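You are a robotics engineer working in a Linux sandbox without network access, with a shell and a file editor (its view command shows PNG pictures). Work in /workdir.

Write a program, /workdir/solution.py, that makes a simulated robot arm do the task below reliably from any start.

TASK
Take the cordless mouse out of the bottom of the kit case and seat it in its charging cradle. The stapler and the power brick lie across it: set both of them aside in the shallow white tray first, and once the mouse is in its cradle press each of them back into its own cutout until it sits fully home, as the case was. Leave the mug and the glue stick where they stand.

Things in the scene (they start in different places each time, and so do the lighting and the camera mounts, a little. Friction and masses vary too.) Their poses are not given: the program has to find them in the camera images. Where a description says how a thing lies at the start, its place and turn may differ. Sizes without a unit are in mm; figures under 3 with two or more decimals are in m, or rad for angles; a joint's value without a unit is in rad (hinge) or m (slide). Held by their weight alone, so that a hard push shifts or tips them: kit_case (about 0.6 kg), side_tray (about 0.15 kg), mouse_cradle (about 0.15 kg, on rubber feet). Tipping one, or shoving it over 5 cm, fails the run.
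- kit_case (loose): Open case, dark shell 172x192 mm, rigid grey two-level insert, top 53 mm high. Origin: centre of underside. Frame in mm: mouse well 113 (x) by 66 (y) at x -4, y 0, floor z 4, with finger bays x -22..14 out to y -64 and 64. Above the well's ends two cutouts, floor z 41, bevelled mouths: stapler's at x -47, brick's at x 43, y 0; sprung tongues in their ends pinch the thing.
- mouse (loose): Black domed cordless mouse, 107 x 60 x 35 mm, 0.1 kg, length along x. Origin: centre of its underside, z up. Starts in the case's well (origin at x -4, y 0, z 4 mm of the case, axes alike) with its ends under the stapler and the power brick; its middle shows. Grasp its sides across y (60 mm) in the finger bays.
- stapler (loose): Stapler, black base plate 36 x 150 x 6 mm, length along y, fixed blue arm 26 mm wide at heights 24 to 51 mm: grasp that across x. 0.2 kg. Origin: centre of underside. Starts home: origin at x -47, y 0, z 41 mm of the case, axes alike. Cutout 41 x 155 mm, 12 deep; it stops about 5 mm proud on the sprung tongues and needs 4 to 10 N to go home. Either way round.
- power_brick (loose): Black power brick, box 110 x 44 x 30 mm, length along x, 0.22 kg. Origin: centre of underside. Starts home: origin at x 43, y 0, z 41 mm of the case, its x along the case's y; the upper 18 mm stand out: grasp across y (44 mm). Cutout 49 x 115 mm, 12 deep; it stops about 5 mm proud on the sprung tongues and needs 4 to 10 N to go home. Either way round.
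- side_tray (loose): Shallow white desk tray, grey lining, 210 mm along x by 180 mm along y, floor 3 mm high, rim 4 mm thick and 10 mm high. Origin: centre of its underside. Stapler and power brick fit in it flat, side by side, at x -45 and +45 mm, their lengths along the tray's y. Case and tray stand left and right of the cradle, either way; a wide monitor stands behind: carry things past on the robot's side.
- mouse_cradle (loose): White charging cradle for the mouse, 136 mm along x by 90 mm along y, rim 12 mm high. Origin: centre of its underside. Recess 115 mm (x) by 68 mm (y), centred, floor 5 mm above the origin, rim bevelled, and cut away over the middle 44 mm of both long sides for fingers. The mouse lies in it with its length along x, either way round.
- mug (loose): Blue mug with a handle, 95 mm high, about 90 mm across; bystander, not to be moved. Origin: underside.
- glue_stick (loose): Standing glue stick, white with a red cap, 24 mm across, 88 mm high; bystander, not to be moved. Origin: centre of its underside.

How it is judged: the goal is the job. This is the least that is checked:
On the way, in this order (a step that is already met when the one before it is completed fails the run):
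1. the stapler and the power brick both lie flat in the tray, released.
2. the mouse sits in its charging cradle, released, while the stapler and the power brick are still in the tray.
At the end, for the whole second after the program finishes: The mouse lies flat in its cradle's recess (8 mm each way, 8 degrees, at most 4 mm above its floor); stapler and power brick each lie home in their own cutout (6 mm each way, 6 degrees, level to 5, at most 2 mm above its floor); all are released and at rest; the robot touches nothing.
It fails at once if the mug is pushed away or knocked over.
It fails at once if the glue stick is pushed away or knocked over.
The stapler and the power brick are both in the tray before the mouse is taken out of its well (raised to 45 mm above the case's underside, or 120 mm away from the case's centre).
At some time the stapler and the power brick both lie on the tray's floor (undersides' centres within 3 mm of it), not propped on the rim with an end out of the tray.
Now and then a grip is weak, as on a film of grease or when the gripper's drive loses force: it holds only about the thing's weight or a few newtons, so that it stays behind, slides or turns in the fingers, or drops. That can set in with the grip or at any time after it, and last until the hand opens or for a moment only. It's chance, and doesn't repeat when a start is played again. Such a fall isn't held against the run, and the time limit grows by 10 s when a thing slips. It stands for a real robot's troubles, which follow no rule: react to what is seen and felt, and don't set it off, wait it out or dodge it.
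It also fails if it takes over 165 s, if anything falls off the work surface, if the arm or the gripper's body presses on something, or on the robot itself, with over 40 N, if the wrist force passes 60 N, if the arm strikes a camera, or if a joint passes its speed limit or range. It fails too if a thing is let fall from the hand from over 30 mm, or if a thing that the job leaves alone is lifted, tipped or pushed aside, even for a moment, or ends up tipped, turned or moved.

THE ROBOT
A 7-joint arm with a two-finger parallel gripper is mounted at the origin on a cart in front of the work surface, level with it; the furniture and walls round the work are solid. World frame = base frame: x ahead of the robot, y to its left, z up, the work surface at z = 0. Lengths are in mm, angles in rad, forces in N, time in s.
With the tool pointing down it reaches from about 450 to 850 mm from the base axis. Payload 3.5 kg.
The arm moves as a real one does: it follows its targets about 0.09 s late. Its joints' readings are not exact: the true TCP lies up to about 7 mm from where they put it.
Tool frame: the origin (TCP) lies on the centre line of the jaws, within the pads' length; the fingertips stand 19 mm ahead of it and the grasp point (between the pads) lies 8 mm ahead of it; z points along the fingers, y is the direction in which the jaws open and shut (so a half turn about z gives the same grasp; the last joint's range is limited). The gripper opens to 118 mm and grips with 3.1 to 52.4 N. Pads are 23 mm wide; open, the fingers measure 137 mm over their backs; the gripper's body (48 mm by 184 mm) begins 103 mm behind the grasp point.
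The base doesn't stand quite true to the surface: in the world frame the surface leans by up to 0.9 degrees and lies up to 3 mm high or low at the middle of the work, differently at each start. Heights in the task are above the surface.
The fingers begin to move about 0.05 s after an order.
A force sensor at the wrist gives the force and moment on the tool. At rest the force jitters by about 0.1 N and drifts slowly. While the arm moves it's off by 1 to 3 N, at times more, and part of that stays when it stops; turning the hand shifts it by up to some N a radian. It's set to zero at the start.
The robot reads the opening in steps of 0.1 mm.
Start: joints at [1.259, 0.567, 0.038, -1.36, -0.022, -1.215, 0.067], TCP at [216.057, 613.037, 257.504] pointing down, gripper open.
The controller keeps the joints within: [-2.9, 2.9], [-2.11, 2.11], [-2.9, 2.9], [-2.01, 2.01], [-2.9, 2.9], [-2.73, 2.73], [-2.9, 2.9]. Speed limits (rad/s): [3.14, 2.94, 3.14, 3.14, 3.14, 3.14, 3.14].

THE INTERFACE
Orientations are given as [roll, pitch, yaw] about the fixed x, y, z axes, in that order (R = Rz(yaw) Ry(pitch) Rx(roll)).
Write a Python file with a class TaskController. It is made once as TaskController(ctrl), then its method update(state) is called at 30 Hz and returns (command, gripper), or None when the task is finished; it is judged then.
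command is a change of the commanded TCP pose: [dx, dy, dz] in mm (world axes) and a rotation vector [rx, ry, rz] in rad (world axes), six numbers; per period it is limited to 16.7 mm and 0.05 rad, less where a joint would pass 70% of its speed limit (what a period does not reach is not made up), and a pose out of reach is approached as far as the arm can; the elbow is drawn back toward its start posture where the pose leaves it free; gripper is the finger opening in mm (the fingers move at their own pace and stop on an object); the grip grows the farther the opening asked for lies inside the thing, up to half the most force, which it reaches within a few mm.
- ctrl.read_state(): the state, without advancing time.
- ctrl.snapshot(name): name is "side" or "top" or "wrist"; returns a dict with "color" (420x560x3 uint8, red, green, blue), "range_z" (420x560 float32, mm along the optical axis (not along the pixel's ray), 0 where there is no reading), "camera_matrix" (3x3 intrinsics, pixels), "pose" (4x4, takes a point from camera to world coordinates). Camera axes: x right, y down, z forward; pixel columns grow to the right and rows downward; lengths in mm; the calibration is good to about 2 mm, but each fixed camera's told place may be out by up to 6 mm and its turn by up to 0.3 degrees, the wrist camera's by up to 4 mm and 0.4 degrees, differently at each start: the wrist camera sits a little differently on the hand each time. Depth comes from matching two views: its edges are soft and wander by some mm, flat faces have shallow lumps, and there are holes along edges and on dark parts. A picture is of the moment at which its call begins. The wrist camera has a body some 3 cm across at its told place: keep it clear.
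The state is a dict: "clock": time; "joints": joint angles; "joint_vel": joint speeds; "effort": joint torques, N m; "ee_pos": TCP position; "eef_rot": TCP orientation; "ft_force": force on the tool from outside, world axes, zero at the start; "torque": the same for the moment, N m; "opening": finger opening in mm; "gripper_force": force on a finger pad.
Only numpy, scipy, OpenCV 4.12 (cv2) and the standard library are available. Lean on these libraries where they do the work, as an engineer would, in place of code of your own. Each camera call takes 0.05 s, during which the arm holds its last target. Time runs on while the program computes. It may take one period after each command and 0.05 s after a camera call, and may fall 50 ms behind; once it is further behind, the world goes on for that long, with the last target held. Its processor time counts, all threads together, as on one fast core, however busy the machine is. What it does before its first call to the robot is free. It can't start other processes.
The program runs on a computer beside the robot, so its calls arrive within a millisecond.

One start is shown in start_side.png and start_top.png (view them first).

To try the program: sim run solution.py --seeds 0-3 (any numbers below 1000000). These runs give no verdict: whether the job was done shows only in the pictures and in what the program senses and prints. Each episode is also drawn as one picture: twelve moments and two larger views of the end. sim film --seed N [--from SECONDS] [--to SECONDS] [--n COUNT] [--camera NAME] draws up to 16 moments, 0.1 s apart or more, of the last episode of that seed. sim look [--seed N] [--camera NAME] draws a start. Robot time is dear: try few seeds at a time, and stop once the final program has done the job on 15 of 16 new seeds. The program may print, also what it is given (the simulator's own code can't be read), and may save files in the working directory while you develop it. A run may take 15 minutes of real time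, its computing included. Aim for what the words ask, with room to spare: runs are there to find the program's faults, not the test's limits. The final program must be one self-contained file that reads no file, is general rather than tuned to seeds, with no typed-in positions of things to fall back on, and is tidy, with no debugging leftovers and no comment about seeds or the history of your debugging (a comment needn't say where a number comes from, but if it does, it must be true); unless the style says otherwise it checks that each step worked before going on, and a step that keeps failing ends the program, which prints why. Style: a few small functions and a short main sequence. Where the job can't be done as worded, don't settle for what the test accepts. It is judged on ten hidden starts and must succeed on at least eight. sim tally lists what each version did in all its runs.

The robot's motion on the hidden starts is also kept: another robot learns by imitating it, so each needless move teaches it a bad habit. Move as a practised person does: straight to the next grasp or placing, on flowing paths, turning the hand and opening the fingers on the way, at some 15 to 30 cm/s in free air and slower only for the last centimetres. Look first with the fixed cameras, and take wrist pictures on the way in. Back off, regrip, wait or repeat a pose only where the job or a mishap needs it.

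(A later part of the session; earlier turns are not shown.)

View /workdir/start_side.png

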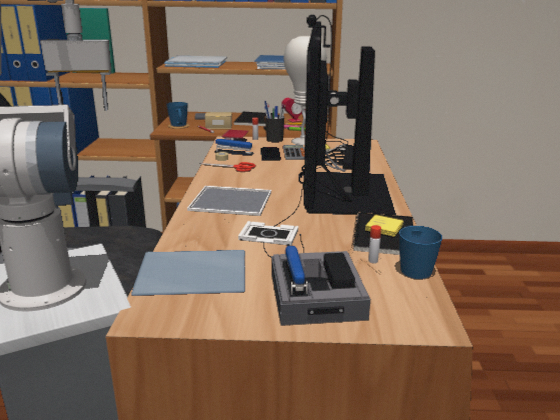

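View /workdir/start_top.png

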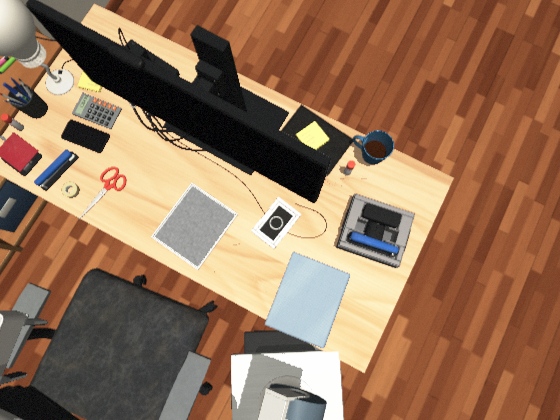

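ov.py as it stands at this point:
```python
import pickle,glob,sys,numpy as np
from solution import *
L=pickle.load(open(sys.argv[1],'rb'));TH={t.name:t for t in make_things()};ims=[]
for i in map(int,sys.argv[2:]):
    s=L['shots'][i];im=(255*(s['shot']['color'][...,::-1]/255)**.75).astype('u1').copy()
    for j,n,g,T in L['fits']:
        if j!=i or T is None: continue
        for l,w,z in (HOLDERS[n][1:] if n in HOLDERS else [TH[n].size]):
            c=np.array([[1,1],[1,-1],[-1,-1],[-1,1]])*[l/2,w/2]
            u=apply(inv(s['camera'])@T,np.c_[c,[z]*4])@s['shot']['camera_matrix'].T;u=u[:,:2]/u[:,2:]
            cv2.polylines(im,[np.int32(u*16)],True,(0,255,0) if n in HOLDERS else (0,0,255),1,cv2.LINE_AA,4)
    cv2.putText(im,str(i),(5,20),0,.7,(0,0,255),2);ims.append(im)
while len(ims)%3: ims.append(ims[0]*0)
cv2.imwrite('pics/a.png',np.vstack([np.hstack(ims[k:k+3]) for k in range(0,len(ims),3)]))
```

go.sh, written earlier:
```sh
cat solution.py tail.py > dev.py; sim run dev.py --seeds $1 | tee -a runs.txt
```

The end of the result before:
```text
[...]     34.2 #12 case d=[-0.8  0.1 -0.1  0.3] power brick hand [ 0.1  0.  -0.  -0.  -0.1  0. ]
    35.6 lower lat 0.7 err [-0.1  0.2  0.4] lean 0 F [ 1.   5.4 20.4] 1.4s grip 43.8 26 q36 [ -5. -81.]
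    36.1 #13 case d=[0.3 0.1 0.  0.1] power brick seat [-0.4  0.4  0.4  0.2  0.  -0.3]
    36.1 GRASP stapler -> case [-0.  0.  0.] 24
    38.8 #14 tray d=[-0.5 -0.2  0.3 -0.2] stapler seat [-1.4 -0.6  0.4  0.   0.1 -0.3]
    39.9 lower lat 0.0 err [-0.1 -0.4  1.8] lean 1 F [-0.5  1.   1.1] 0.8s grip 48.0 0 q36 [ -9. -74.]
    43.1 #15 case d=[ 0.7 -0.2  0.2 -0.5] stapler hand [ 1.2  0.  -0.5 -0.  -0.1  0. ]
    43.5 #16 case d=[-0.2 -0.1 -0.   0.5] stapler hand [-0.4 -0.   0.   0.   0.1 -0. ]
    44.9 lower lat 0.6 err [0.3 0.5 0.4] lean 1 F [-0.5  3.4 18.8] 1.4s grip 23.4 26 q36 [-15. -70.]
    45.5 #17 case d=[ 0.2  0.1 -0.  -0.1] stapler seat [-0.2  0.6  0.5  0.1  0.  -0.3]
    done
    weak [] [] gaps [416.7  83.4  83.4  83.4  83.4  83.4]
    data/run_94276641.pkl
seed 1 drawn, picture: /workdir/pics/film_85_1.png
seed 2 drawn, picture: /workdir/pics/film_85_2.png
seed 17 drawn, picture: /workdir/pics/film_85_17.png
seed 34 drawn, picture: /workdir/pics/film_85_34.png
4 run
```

```bash
cd /workdir && cat -n solution.py | sed -n 1,480p
```

```bash
cd /workdir && cat -n solution.py | sed -n 481,1000p
```

```bash
cd /workdir && cat tail.py ov.py tr.py go.sh; python3 ov.py data/run_58491692.pkl 6 7 8; tail -60 runs.txt
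```

```text
     1	"""Unpack the kit case, seat the mouse in its cradle and pack the case again.
     2	
     3	Lengths are in mm and angles in rad; poses are 4x4 matrices. The motions are
     4	generators that yield one command per control period.
     5	"""
     6	from collections import Counter, deque
     7	from contextlib import suppress
     8	from dataclasses import dataclass
     9	from itertools import accumulate, product
    10	
    11	import cv2
    12	import numpy as np
    13	from scipy.optimize import least_squares
    14	from scipy.spatial.transform import Rotation
    15	from scipy.special import expit
    16	
    17	cv2.setNumThreads(1)
    18	inv, norm, deg = np.linalg.inv, np.linalg.norm, np.radians
    19	
    20	
    21	# ---------------------------------------------------------------- geometry
    22	
    23	def pose(x=0., y=0., z=0., roll=0., pitch=0., yaw=0.):
    24	    T = np.eye(4)
    25	    T[:3, :3] = Rotation.from_euler("xyz", [roll, pitch, yaw]).as_matrix()
    26	    T[:3, 3] = x, y, z
    27	    return T
    28	
    29	
    30	def apply(T, points):
    31	    return points @ T[:3, :3].T + T[:3, 3]
    32	
    33	
    34	def raised(T, height):
    35	    return pose(z=height) @ T
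    36	
    37	
    38	def heading(T):
    39	    return np.arctan2(T[1, 0], T[0, 0])
    40	
    41	
    42	def slope(T):
    43	    return np.arccos(np.clip(T[2, 2], -1, 1))
    44	
    45	
    46	def box_distance(points, half):
    47	    """Signed distance to a centred box or rectangle."""
    48	    q = np.array([abs(points[..., axis]) - h for axis, h in enumerate(half)])
    49	    return np.sqrt(np.sum(np.maximum(q, 0) ** 2, axis=0)) + np.minimum(q.max(0), 0)
    50	
    51	
    52	def lattice(*axes):
    53	    return np.stack(np.meshgrid(*axes, indexing="ij"), -1).reshape(-1, len(axes)).astype(float)
    54	
    55	
    56	# ---------------------------------------------------------------- the job
    57	
    58	# The level rectangles (length, width, height) that make up each holder's silhouette.
    59	HOLDERS = {"case": ((172, 192, 0), (172, 192, 43), (164, 184, 53)),
    60	           "tray": ((210, 180, 0), (210, 180, 10)),
    61	           "cradle": ((136, 90, 0), (136, 90, 12))}
    62	
    63	
    64	@dataclass
    65	class Top:
    66	    """The upper surface of a thing: a box with rounded edges or, with no radius, a dome."""
    67	    frame: np.ndarray
    68	    half: tuple
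    69	    depth: float   # how far down from its top the shape is true to the thing
    70	    radius: float = None
    71	    taper: float = 0   # share by which it widens from its middle to its front end
    72	
    73	    def distance(self, points):
    74	        if self.taper:
    75	            points = points.copy()
    76	            points[:, 1] /= 1 + self.taper * points[:, 0] / self.half[0]
    77	        if self.radius:
    78	            return box_distance(points, np.subtract(self.half, self.radius)) - self.radius
    79	        return 25 * (sum(abs(points[:, axis] / h) ** 2.45 for axis, h in enumerate(self.half)) ** (1 / 2.45) - 1)
    80	
    81	
    82	@dataclass(eq=False)
    83	class Thing:
    84	    """A thing to move. Its frame is at the centre of its underside, x along its length."""
    85	    name: str
    86	    size: tuple          # length, width where it is gripped, height
    87	    grip_height: float
    88	    top: Top
    89	    observable: tuple    # which of x, y, z, roll, pitch, yaw its top shows well
    90	    seats: dict          # holder -> its pose there
    91	    holder: str = "case"
    92	    local: np.ndarray = None   # its last known pose in that holder
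    93	    known: bool = True   # False from a mishap until it is seen again
    94	
    95	    def outline(self):
    96	        length, width, height = self.size
    97	        return lattice(np.linspace(-.5, .5, 5) * length, (-width / 2, width / 2), (0, height))
    98	
    99	
   100	def make_things():
   101	    across = np.pi / 2
   102	    stapler = Thing("stapler", (150, 24, 51), 33, Top(pose(-.7, 0, 28.4, pitch=.043), (69.3, 11.3, 20), 7, 7.3, .11),
   103	                    (0, 1, 2, 4, 5), {"case": pose(-47, 0, 41, yaw=across), "tray": pose(-55, 0, 3, yaw=across)})
   104	    brick = Thing("power brick", (110, 44, 30), 28, Top(pose(z=15), (54.6, 22, 15), 6, 5),
   105	                  (0, 1, 2, 3, 4, 5), {"case": pose(43, 0, 41, yaw=across), "tray": pose(28, 0, 3, yaw=across)})
   106	    mouse = Thing("mouse", (107, 58, 35), 17, Top(pose(1.6, 0, 4, pitch=.08), (51.4, 31, 30), 21),
   107	                  (0, 1, 2, 5), {"case": pose(-4, 0, 4), "cradle": pose(z=5)})
   108	    for thing in (stapler, brick, mouse):
   109	        thing.local = thing.seats["case"]
   110	    return stapler, brick, mouse
   111	
   112	
   113	class Mishap(Exception):
   114	    """A step went wrong and may be tried again."""
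   115	
   116	
   117	class Failure(Exception):
   118	    """The job cannot go on."""
   119	
   120	
   121	# ---------------------------------------------------------------- perception
   122	
   123	class View:
   124	    """A snapshot as flat arrays of rays, points and colours."""
   125	
   126	    def __init__(self, shot, camera=None, step=2):
   127	        self.camera = shot["pose"] if camera is None else camera
   128	        self.shot, K = shot, shot["camera_matrix"]
   129	        self.depth = depth = np.ascontiguousarray(shot["range_z"][::step, ::step])
   130	        v, u = np.mgrid[:420:step, :560:step]
   131	        rays = np.stack([(u - K[0, 2]) / K[0, 0], (v - K[1, 2]) / K[1, 1], np.ones(u.shape)], -1)
   132	        self.shape = depth.shape
   133	        self.rays = rays.reshape(-1, 3) @ self.camera[:3, :3].T
   134	        self.points = self.camera[:3, 3] + self.rays * depth.reshape(-1, 1)
   135	        self.valid = depth.ravel() > 0
   136	        self.color = shot["color"][::step, ::step].reshape(-1, 3).astype(np.float32)
   137	        self.hidden = np.zeros(depth.size, bool)
   138	
   139	    def grown(self, mask, pixels):
   140	        kernel = np.ones((2 * pixels + 1,) * 2, np.uint8)
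   141	        return cv2.dilate(mask.reshape(self.shape).astype(np.uint8), kernel).ravel() > 0
   142	
   143	    def steep(self):
   144	        """Where the depth jumps, and points float between a near and a far surface."""
   145	        depth = cv2.medianBlur(self.depth, 3)
   146	        return cv2.morphologyEx(depth, cv2.MORPH_GRADIENT, np.ones((3, 3))).ravel() > 8
   147	
   148	    def hide_fingers(self, tool, opening):
   149	        x, y, z = apply(inv(tool), self.points).T
   150	        fingers = (abs(x) < 16) & (z < 22) & (abs(abs(y) - opening / 2 - 6) < 8)
   151	        self.hidden = self.grown(self.valid & (fingers | (z < -60)), 3)
   152	        self.valid &= ~self.hidden
   153	
   154	
   155	def warmth(color):
   156	    """High on the wooden desk; low on grey, white and black things, lit or shaded."""
   157	    return (color[..., 0] - color[..., 2]) / (color[..., 0] + color[..., 2] + 60)
   158	
   159	
   160	def fit_desk(points, guess):
   161	    """The desk's plane, as `guess` lifted and tilted onto the points that lie near it."""
   162	    local = apply(inv(guess), points)
   163	    A, c = np.c_[local[:, :2], np.ones(len(local))], np.zeros(3)
   164	    for tolerance in (20, 8, 4, 2.5):
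   165	        near = abs(local[:, 2] - A @ c) < tolerance
   166	        if near.sum() < 100:
   167	            return guess
   168	        c = np.linalg.lstsq(A[near], local[near, 2], rcond=None)[0]
   169	    return guess @ pose(z=c[2], roll=c[1], pitch=-c[0])
   170	
   171	
   172	DBG = None
   173	CELL = 4
   174	MAP = np.mgrid[100:900:CELL, -700:700:CELL].astype(float)
   175	
   176	
   177	def template(reach, background, *rectangles):
   178	    """A square map patch with (centre x, length, width, value) rectangles painted on it."""
   179	    n = reach // CELL * 2 + 1
   180	    x, y = np.mgrid[:n * CELL, :n * CELL] + .5 - n * CELL / 2
   181	    patch = np.full(x.shape, background, np.float32)
   182	    for centre, length, width, value in rectangles:
   183	        patch[(abs(x - centre) < length / 2) & (abs(y) < width / 2)] = value
   184	    return cv2.resize(patch, (n, n), interpolation=cv2.INTER_AREA)
   185	
   186	
   187	TEMPLATES = {
   188	    "case": {"height": template(132, 0, (0, 172, 192, 53), (-4, 36, 128, 25),
   189	                                (-47, 26, 140, 92), (43, 44, 110, 71))},
   190	    "tray": {"warmth": template(140, 1, (0, 210, 180, 0)),
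   191	             "blue": template(140, .65, (0, 210, 180, 1), (0, 200, 170, .65))},
   192	    "cradle": {"warmth": template(84, 1, (0, 136, 90, 0)),
   193	               "blue": template(84, .65, (0, 136, 90, 1), (0, 92, 52, .2))},
   194	}
   195	
   196	
   197	def map_desk(view):
   198	    """The desk's plane, and maps of it from straight above, from a fixed camera."""
   199	    points = view.points[view.valid]
   200	    points = points[(norm(points[:, :2], axis=1) < 900) & (points[:, 0] > 150)]
   201	    desk = fit_desk(points[::7], np.eye(4))
   202	    cells = np.stack([*MAP, np.full(MAP[0].shape, 6.)], -1)
   203	    pixels = apply(inv(view.camera) @ desk, cells) @ view.shot["camera_matrix"].T
   204	    pixels = (pixels[..., :2] / pixels[..., 2:]).astype(np.float32)
   205	    color = cv2.remap(cv2.GaussianBlur(view.shot["color"], (0, 0), .5), pixels, None,
   206	                      cv2.INTER_LINEAR).astype(np.float32)
   207	    local = apply(inv(desk), points)
   208	    index = np.round((local[:, :2] - MAP[:, 0, 0]) / CELL).astype(int)
   209	    keep = (local[:, 2] < 130) & ((index >= 0) & (index < MAP[0].shape)).all(1)
   210	    height = np.zeros(MAP[0].shape, np.float32)
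   211	    np.maximum.at(height, tuple(index[keep].T), local[keep, 2])
   212	    # The ripple keeps the normalised correlation defined where a map is blank.
   213	    ripple = (np.indices(height.shape).sum(0) % 2).astype(np.float32)
   214	    return desk, {"height": height + ripple, "blue": color[..., 2] + ripple,
   215	                  "warmth": np.clip(warmth(color), .02, .1) + ripple / 1000}
   216	
   217	
   218	def find_holder(name, desk, maps):
   219	    """(score, pose) of the best match of a holder's template, at any place and turn."""
   220	    best = (-1, None)
   221	    for turn in range(-90, 270 if name == "case" else 90, 6):
   222	        score = 0
   223	        for layer, patch in TEMPLATES[name].items():
   224	            middle = len(patch) // 2
   225	            M = cv2.getRotationMatrix2D((middle, middle), turn, 1)
   226	            turned = cv2.warpAffine(patch, M, patch.shape, borderMode=cv2.BORDER_REPLICATE)
   227	            score += cv2.matchTemplate(maps[layer], turned, cv2.TM_CCOEFF_NORMED)
   228	        _, peak, _, (column, row) = cv2.minMaxLoc(score / len(TEMPLATES[name]))
   229	        if peak > best[0]:
   230	            best = peak, desk @ pose(*MAP[:, row + middle, column + middle], yaw=deg(turn))
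   231	    return best
   232	
   233	
   234	def find_monitor(view):
   235	    """The monitor's panel as a box: its pose (x away from the robot, y left) and half sizes."""
   236	    points = view.points[view.valid & (view.color.max(1) < 110)]
   237	    points = points[(points[:, 0] > 450) & (norm(points[:, :2], axis=1) < 1000) & (points[:, 2] > 60)]
   238	    band = points[(points[:, 2] > 150) & (points[:, 2] < 400), :2].astype(np.float32)
   239	    if len(band) < 300:
   240	        raise Failure("the monitor is not in the top picture")
   241	    dx, dy, x, y = cv2.fitLine(band, cv2.DIST_L1, 0, .01, .001).ravel()
   242	    face = pose(x, y, yaw=np.arctan(-dx / dy))
   243	    local = apply(inv(face), points)
   244	    local = local[abs(local[:, 0]) < 6]
   245	    low, high = np.transpose([np.percentile(local[local[:, 2] > 150, 1], [.5, 99.5]),
   246	                              np.percentile(local[:, 2], [2, 99.5])])
   247	    return face @ pose(25, *(low + high) / 2), np.r_[25, (high - low) / 2 + [5, 15]]
   248	
   249	
   250	def camera_offset(view, tool, opening):
   251	    """How far the wrist camera's points are off, in the tool frame, judged by the open fingers."""
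   252	    points = apply(inv(tool), view.points[view.valid])
   253	    offsets = []
   254	    for side in (1, -1):
   255	        finger = points[(abs(points[:, 0]) < 30) & (abs(points[:, 2] + 30) < 35) & (points[:, 1] * side > 40)]
   256	        x, y, z = finger.T
   257	        pad = np.median(y[(abs(x) < 5) & (z > -30)])
   258	        behind = (y - pad) * side
   259	        flank = np.median(x[(abs(behind - 5) < 1.5) & (x > 0) & (z > -30)])
   260	        face = (abs(x - flank + 10) < 5) & (abs(behind) < 5)
   261	        pad_end = np.sort(z[face])[np.sum(behind[face] > 1.3)]
   262	        offsets.append([flank - 10.7, pad - side * opening / 2, pad_end + 43])
   263	    return np.mean(offsets, axis=0)
   264	
   265	
   266	def fit_holder(view, name, guess):
   267	    """Refine a holder's pose: the desk's plane from depth, then its silhouette against the wood."""
   268	    levels, warm = np.array(HOLDERS[name], float), warmth(view.color)
   269	    T = fit_desk(view.points[np.flatnonzero(view.valid & (warm > .06))[::15]], guess)
   270	    to_local, eye = inv(T), apply(inv(T), view.camera[:3, 3])
   271	    above = view.valid & (apply(to_local, view.points)[:, 2] > levels[-1, 2] + 8)
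   272	    rays = view.rays @ T[:3, :3]
   273	    rays = rays[:, :2] / rays[:, 2:]
   274	
   275	    def distance(p, rays):
   276	        c, s = np.cos(p[2] / 100), np.sin(p[2] / 100)
   277	        turn = np.array([[c, -s], [s, c]])
   278	        rays, origin = rays @ turn, (eye[:2] - p[:2]) @ turn
   279	        return np.min([box_distance(origin + rays * (z - eye[2]), (length / 2, width / 2))
   280	                       for length, width, z in levels], axis=0)
   281	
   282	    def align(blurs):
   283	        """(share of the border that disagrees, shift) after fitting ever sharper edges."""
   284	        p = np.zeros(3)
   285	        for blur in blurs:
   286	            edge = np.flatnonzero(abs(distance(p, rays)) < 4 * blur)
   287	            edge = edge[::len(edge) // 900 + 1]
   288	            edge_rays, wanted = rays[edge], outside[edge]
   289	            if len(edge) < 30:
   290	                return 1, p
   291	            p = p + least_squares(lambda q: expit(distance(p + q, edge_rays) / blur) - wanted,
   292	                                  np.zeros(3), method="lm", ftol=1e-3, max_nfev=6).x
   293	        final = distance(p, rays)
   294	        return np.mean(abs(outside - (final > 0))[abs(abs(final) - 4) < 2.5]), p
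   295	
   296	    start = distance(np.zeros(3), rays)
   297	    near = (abs(start) < 30) & ~(view.hidden | view.grown(above, 2))
   298	    rays, warm, start = rays[near], warm[near], start[near]
   299	    if min(np.sum(start < -8), np.sum(start > 8)) < 100:
   300	        raise Mishap(f"the {name} is not in view")
   301	    grey, wood = np.median(warm[start < -8]), np.percentile(warm[start > 8], 75)
   302	    tint = (warm - grey) / max(wood - grey, .05)
   303	    outside = np.clip(np.maximum(3 * tint - .8, -6 * tint - 1.5), 0, 1)   # wood, or a blue folder
   304	    misfit, p = align((2.5, .7))
   305	    if misfit > .08:
   306	        misfit, p = min((misfit, p), align((7, 2.5, .7)), key=lambda result: result[0])
   307	    if DBG is not None: DBG.append((name, misfit, misfit))
   308	    if not misfit < .25:
   309	        raise Mishap(f"the {name} is not where it was expected")
   310	    return T @ pose(p[0], p[1], yaw=p[2] / 100)
   311	
   312	
   313	def fit_thing(view, thing, guess, frame=None, free=None):
   314	    """Refine a thing's pose on its top surface; None if too little of that surface is there.
   315	
   316	    Only the `free` ones of x, y, z, roll, pitch, yaw about `frame` may change.
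   317	    """
   318	    top, free = thing.top, list(free or thing.observable)
   319	    frame = guess @ pose(z=thing.size[2]) if frame is None else frame
   320	    to_top, lowest = inv(guess @ top.frame) @ frame, top.half[2] - top.depth
   321	    points = apply(inv(frame), view.points[view.valid & (view.color[:, 0] < 130)])
   322	    points = points[box_distance(apply(to_top, points), top.half) < 30]
   323	
   324	    def change(p):
   325	        full, T = np.zeros(6), np.eye(4)
   326	        full[free] = p
   327	        T[:3, :3], T[:3, 3] = cv2.Rodrigues(full[3:] / 50)[0], full[:3]
   328	        return T
   329	
   330	    def near_top(p, reach, below=0):
   331	        local = apply(to_top @ change(p), points)
   332	        return points[(abs(top.distance(local)) < reach) & (local[:, 2] > lowest - below)]
   333	
   334	    p = np.zeros(len(free))
   335	    for near_enough in ((12, 4), (5,), (2.5,)):
   336	        near = near_top(p, *near_enough)
   337	        if len(near) < 150:
   338	            return None
   339	        near = near[::len(near) // 700 + 1]
   340	        p = least_squares(lambda q: np.r_[np.arcsinh(top.distance(apply(to_top @ change(q), near))), .05 * q],
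   341	                          p, method="lm", ftol=1e-3, max_nfev=8).x
   342	    cells = np.floor(apply(to_top @ change(p), near_top(p, 1.5))[:, :2] / 4) @ [1000, 1]
   343	    if len(np.unique(cells)) * 16 < .4 * 4 * top.half[0] * top.half[1]:
   344	        return None
   345	    return frame @ inv(change(p)) @ inv(frame) @ guess
   346	
   347	
   348	def loose_poses(view, thing, desk, taken):
   349	    """Rough poses for a fallen thing: one for each dark or blue lump outside the `taken` boxes."""
   350	    local = apply(inv(desk), view.points)
   351	    lumps = view.valid & (view.color[:, 0] < 130) & (warmth(view.color) < .08) & (abs(local[:, 2] - 80) < 62)
   352	    for frame, half in taken:
   353	        lumps &= box_distance(apply(inv(frame), view.points), half) > 5
   354	    mask = cv2.medianBlur(lumps.reshape(view.shape).astype(np.uint8), 5)
   355	    count, labels = cv2.connectedComponents(mask)
   356	    for label in range(1, count):
   357	        points = local[lumps & (labels.ravel() == label)]
   358	        if len(points) < 200:
   359	            continue
   360	        centre, sides, angle = cv2.minAreaRect(points[:, :2].astype(np.float32))
   361	        flat = pose(*centre, yaw=deg(angle + (0 if sides[0] > sides[1] else 90)))
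   362	        x, _, z = apply(inv(flat), points).T
   363	        reach = max(sides) / 4
   364	        ends = [z[abs(x - at) < 10] for at in (-reach, reach)]
   365	        if min(map(len, ends)) > 10:
   366	            rear, front = (np.percentile(end, 80) for end in ends)
   367	            top = desk @ flat @ pose(z=(rear + front) / 2, pitch=np.arctan2(rear - front, 2 * reach))
   368	            yield top @ pose(z=2 - thing.size[2])
   369	
   370	
   371	# ---------------------------------------------------------------- keeping clear of the monitor
   372	
   373	GRASP_POINT = pose(z=8)
   374	PINCH = pose(-7, 0, 17)   # about here a held thing pivots between the pads
   375	FLIP = pose(roll=np.pi)
   376	HALF_TURN = pose(yaw=np.pi)
   377	# Spheres (x, y, z, radius) in the tool frame: gripper body, fingers, camera, wrist.
   378	HAND = np.vstack([lattice((-24, 24), np.linspace(-92, 92, 9), (-95, -140, -180), [0]),
   379	                  lattice([0], (-45, 45), (10, -20, -50, -80), [12]),
   380	                  [[78, -6, -166, 18]],
   381	                  lattice([0], [0], (-210, -250, -290, -320), [31])])
   382	WRIST, MOTOR_LENGTH = np.array([0, 0, -320.]), 108
   383	LEVER = 250   # mm of travel that a radian of turning counts for
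   384	
   385	
   386	def to_vector(tool):
   387	    return np.r_[tool[:3, 3], LEVER * Rotation.from_matrix((tool @ FLIP)[:3, :3]).as_euler("xyz")]
   388	
   389	
   390	def to_pose(vector):
   391	    return pose(*vector[:3], *vector[3:] / LEVER) @ FLIP
   392	
   393	
   394	def arm_spheres(tool, load=None):
   395	    """Spheres round the hand, the points it carries and the motor left of the wrist."""
   396	    wrist = apply(tool, WRIST)
   397	    ahead = pose(yaw=np.arctan2(wrist[1], wrist[0]) - .15)[:3, 0]
   398	    left = np.cross(ahead, tool[:3, 2])
   399	    motor = [wrist + MOTOR_LENGTH * left / norm(left) + s * ahead for s in (35, 0, -35, -70, -105)]
   400	    points = np.vstack([motor, apply(tool, np.zeros((0, 3)) if load is None else load)])
   401	    return np.vstack([np.c_[apply(tool, HAND[:, :3]), HAND[:, 3]], np.c_[points, np.zeros(len(points))]])
   402	
   403	
   404	class Monitor:
   405	    def __init__(self, frame, half):
   406	        self.frame, self.half = frame, half
   407	
   408	    def measure(self, view):
   409	        """Correct the face's distance, if a wrist view shows enough of it."""
   410	        local = apply(inv(self.frame), view.points[view.valid & (view.color[:, 0] < 90)])
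   411	        depth = local[box_distance(local[:, 1:], self.half[1:]) < -8, 0] + self.half[0]
   412	        depth = depth[abs(depth) < 12]
   413	        if len(depth) > 500:
   414	            self.frame = self.frame @ pose(np.median(depth))
   415	
   416	    def gap(self, spheres):
   417	        return (box_distance(apply(inv(self.frame), spheres[..., :3]), self.half) - spheres[..., 3]).min(-1)
   418	
   419	    def clearance(self, tool, load=None):
   420	        return self.gap(arm_spheres(tool, load))
   421	
   422	    def is_natural(self, tool):
   423	        """Whether the hand faces the monitor or the left, which keeps its last joint in range."""
   424	        return -np.pi / 4 <= heading(inv(self.frame) @ tool) < 3 * np.pi / 4
   425	
   426	    def pushed_clear(self, tool):
   427	        """The tool, moved toward the robot until it is well clear."""
   428	        while self.clearance(tool) < 25:
   429	            tool = pose(*self.frame[:3, :2] @ [-8.5, -5]) @ tool
   430	        return tool
   431	
   432	    def route(self, start, goal, load=None):
   433	        """Path vectors like a taut band that keeps off the monitor and off the robot's base."""
   434	        a, b = to_vector(start), to_vector(goal)
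   435	        t = np.linspace(0, 1, 17)[:, None]
   436	        line = a + (b - a) * np.where(np.arange(6) < 2, t, t * t * (3 - 2 * t))
   437	        spheres = np.array([arm_spheres(to_pose(v), load) for v in line])
   438	        ends, length = self.gap(spheres)[[0, -1]], norm(b[:2] - a[:2])
   439	        margin = np.minimum(30, np.minimum(ends[0] + .15 * length * t, ends[1] + .15 * length * (1 - t)))
   440	        away, inner = self.frame[:2, :2] @ [-.85, -.5], min(460, norm(a[:2]), norm(b[:2]))
   441	        band = line[:, :2].copy()
   442	        for _ in range(60):
   443	            band[1:-1] = (band[:-2] + band[2:]) / 2 * .8 + band[1:-1] * .2
   444	            band *= np.maximum(1, inner / norm(band, axis=1, keepdims=True))
   445	            shift = np.pad(band - line[:, :2], ((0, 0), (0, 2)))
   446	            band += away * np.clip(margin - self.gap(spheres + shift[:, None])[:, None], 0, 40)
   447	        return np.c_[band, line[:, 2:]]
   448	
   449	
   450	# ---------------------------------------------------------------- the arm
   451	
   452	DT, ACCELERATION = 1 / 30, 1000
   453	FAST, BRISK, SLOW = 280, 150, 60
   454	STIFFNESS = 18   # N per mm that the target lies inside an obstacle
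   455	
   456	
   457	class Arm:
   458	    def __init__(self, ctrl):
   459	        self.ctrl = ctrl
   460	        self.sense(ctrl.read_state())
   461	        self.target, self.velocity = to_vector(self.tool), np.zeros(6)
   462	        self.recent = deque([self.target], maxlen=4)   # the arm is about where the oldest one is
   463	        self.finger_target, self.grip_width = self.opening, None
   464	        shot = ctrl.snapshot("wrist")
   465	        self.told_mount = inv(self.tool) @ shot["pose"]
   466	        offset = camera_offset(View(shot, step=1), self.tool, self.opening)
   467	        if not norm(offset) < 12:
   468	            raise Failure("the wrist camera does not see the fingers where they should be")
   469	        self.mount = pose(*-offset) @ self.told_mount
   470	
   471	    def sense(self, state):
   472	        self.tool, self.force = pose(*state["ee_pos"], *state["eef_rot"]), np.array(state["ft_force"])
   473	        self.opening, self.grip_force = state["opening"], state["gripper_force"]
   474	
   475	    def look(self):
   476	        """A wrist view, and the tool's pose at its moment."""
   477	        shot = self.ctrl.snapshot("wrist")
   478	        tool = shot["pose"] @ inv(self.told_mount)
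   479	        view = View(shot, tool @ self.mount)
   480	        view.hide_fingers(tool, self.opening)
```

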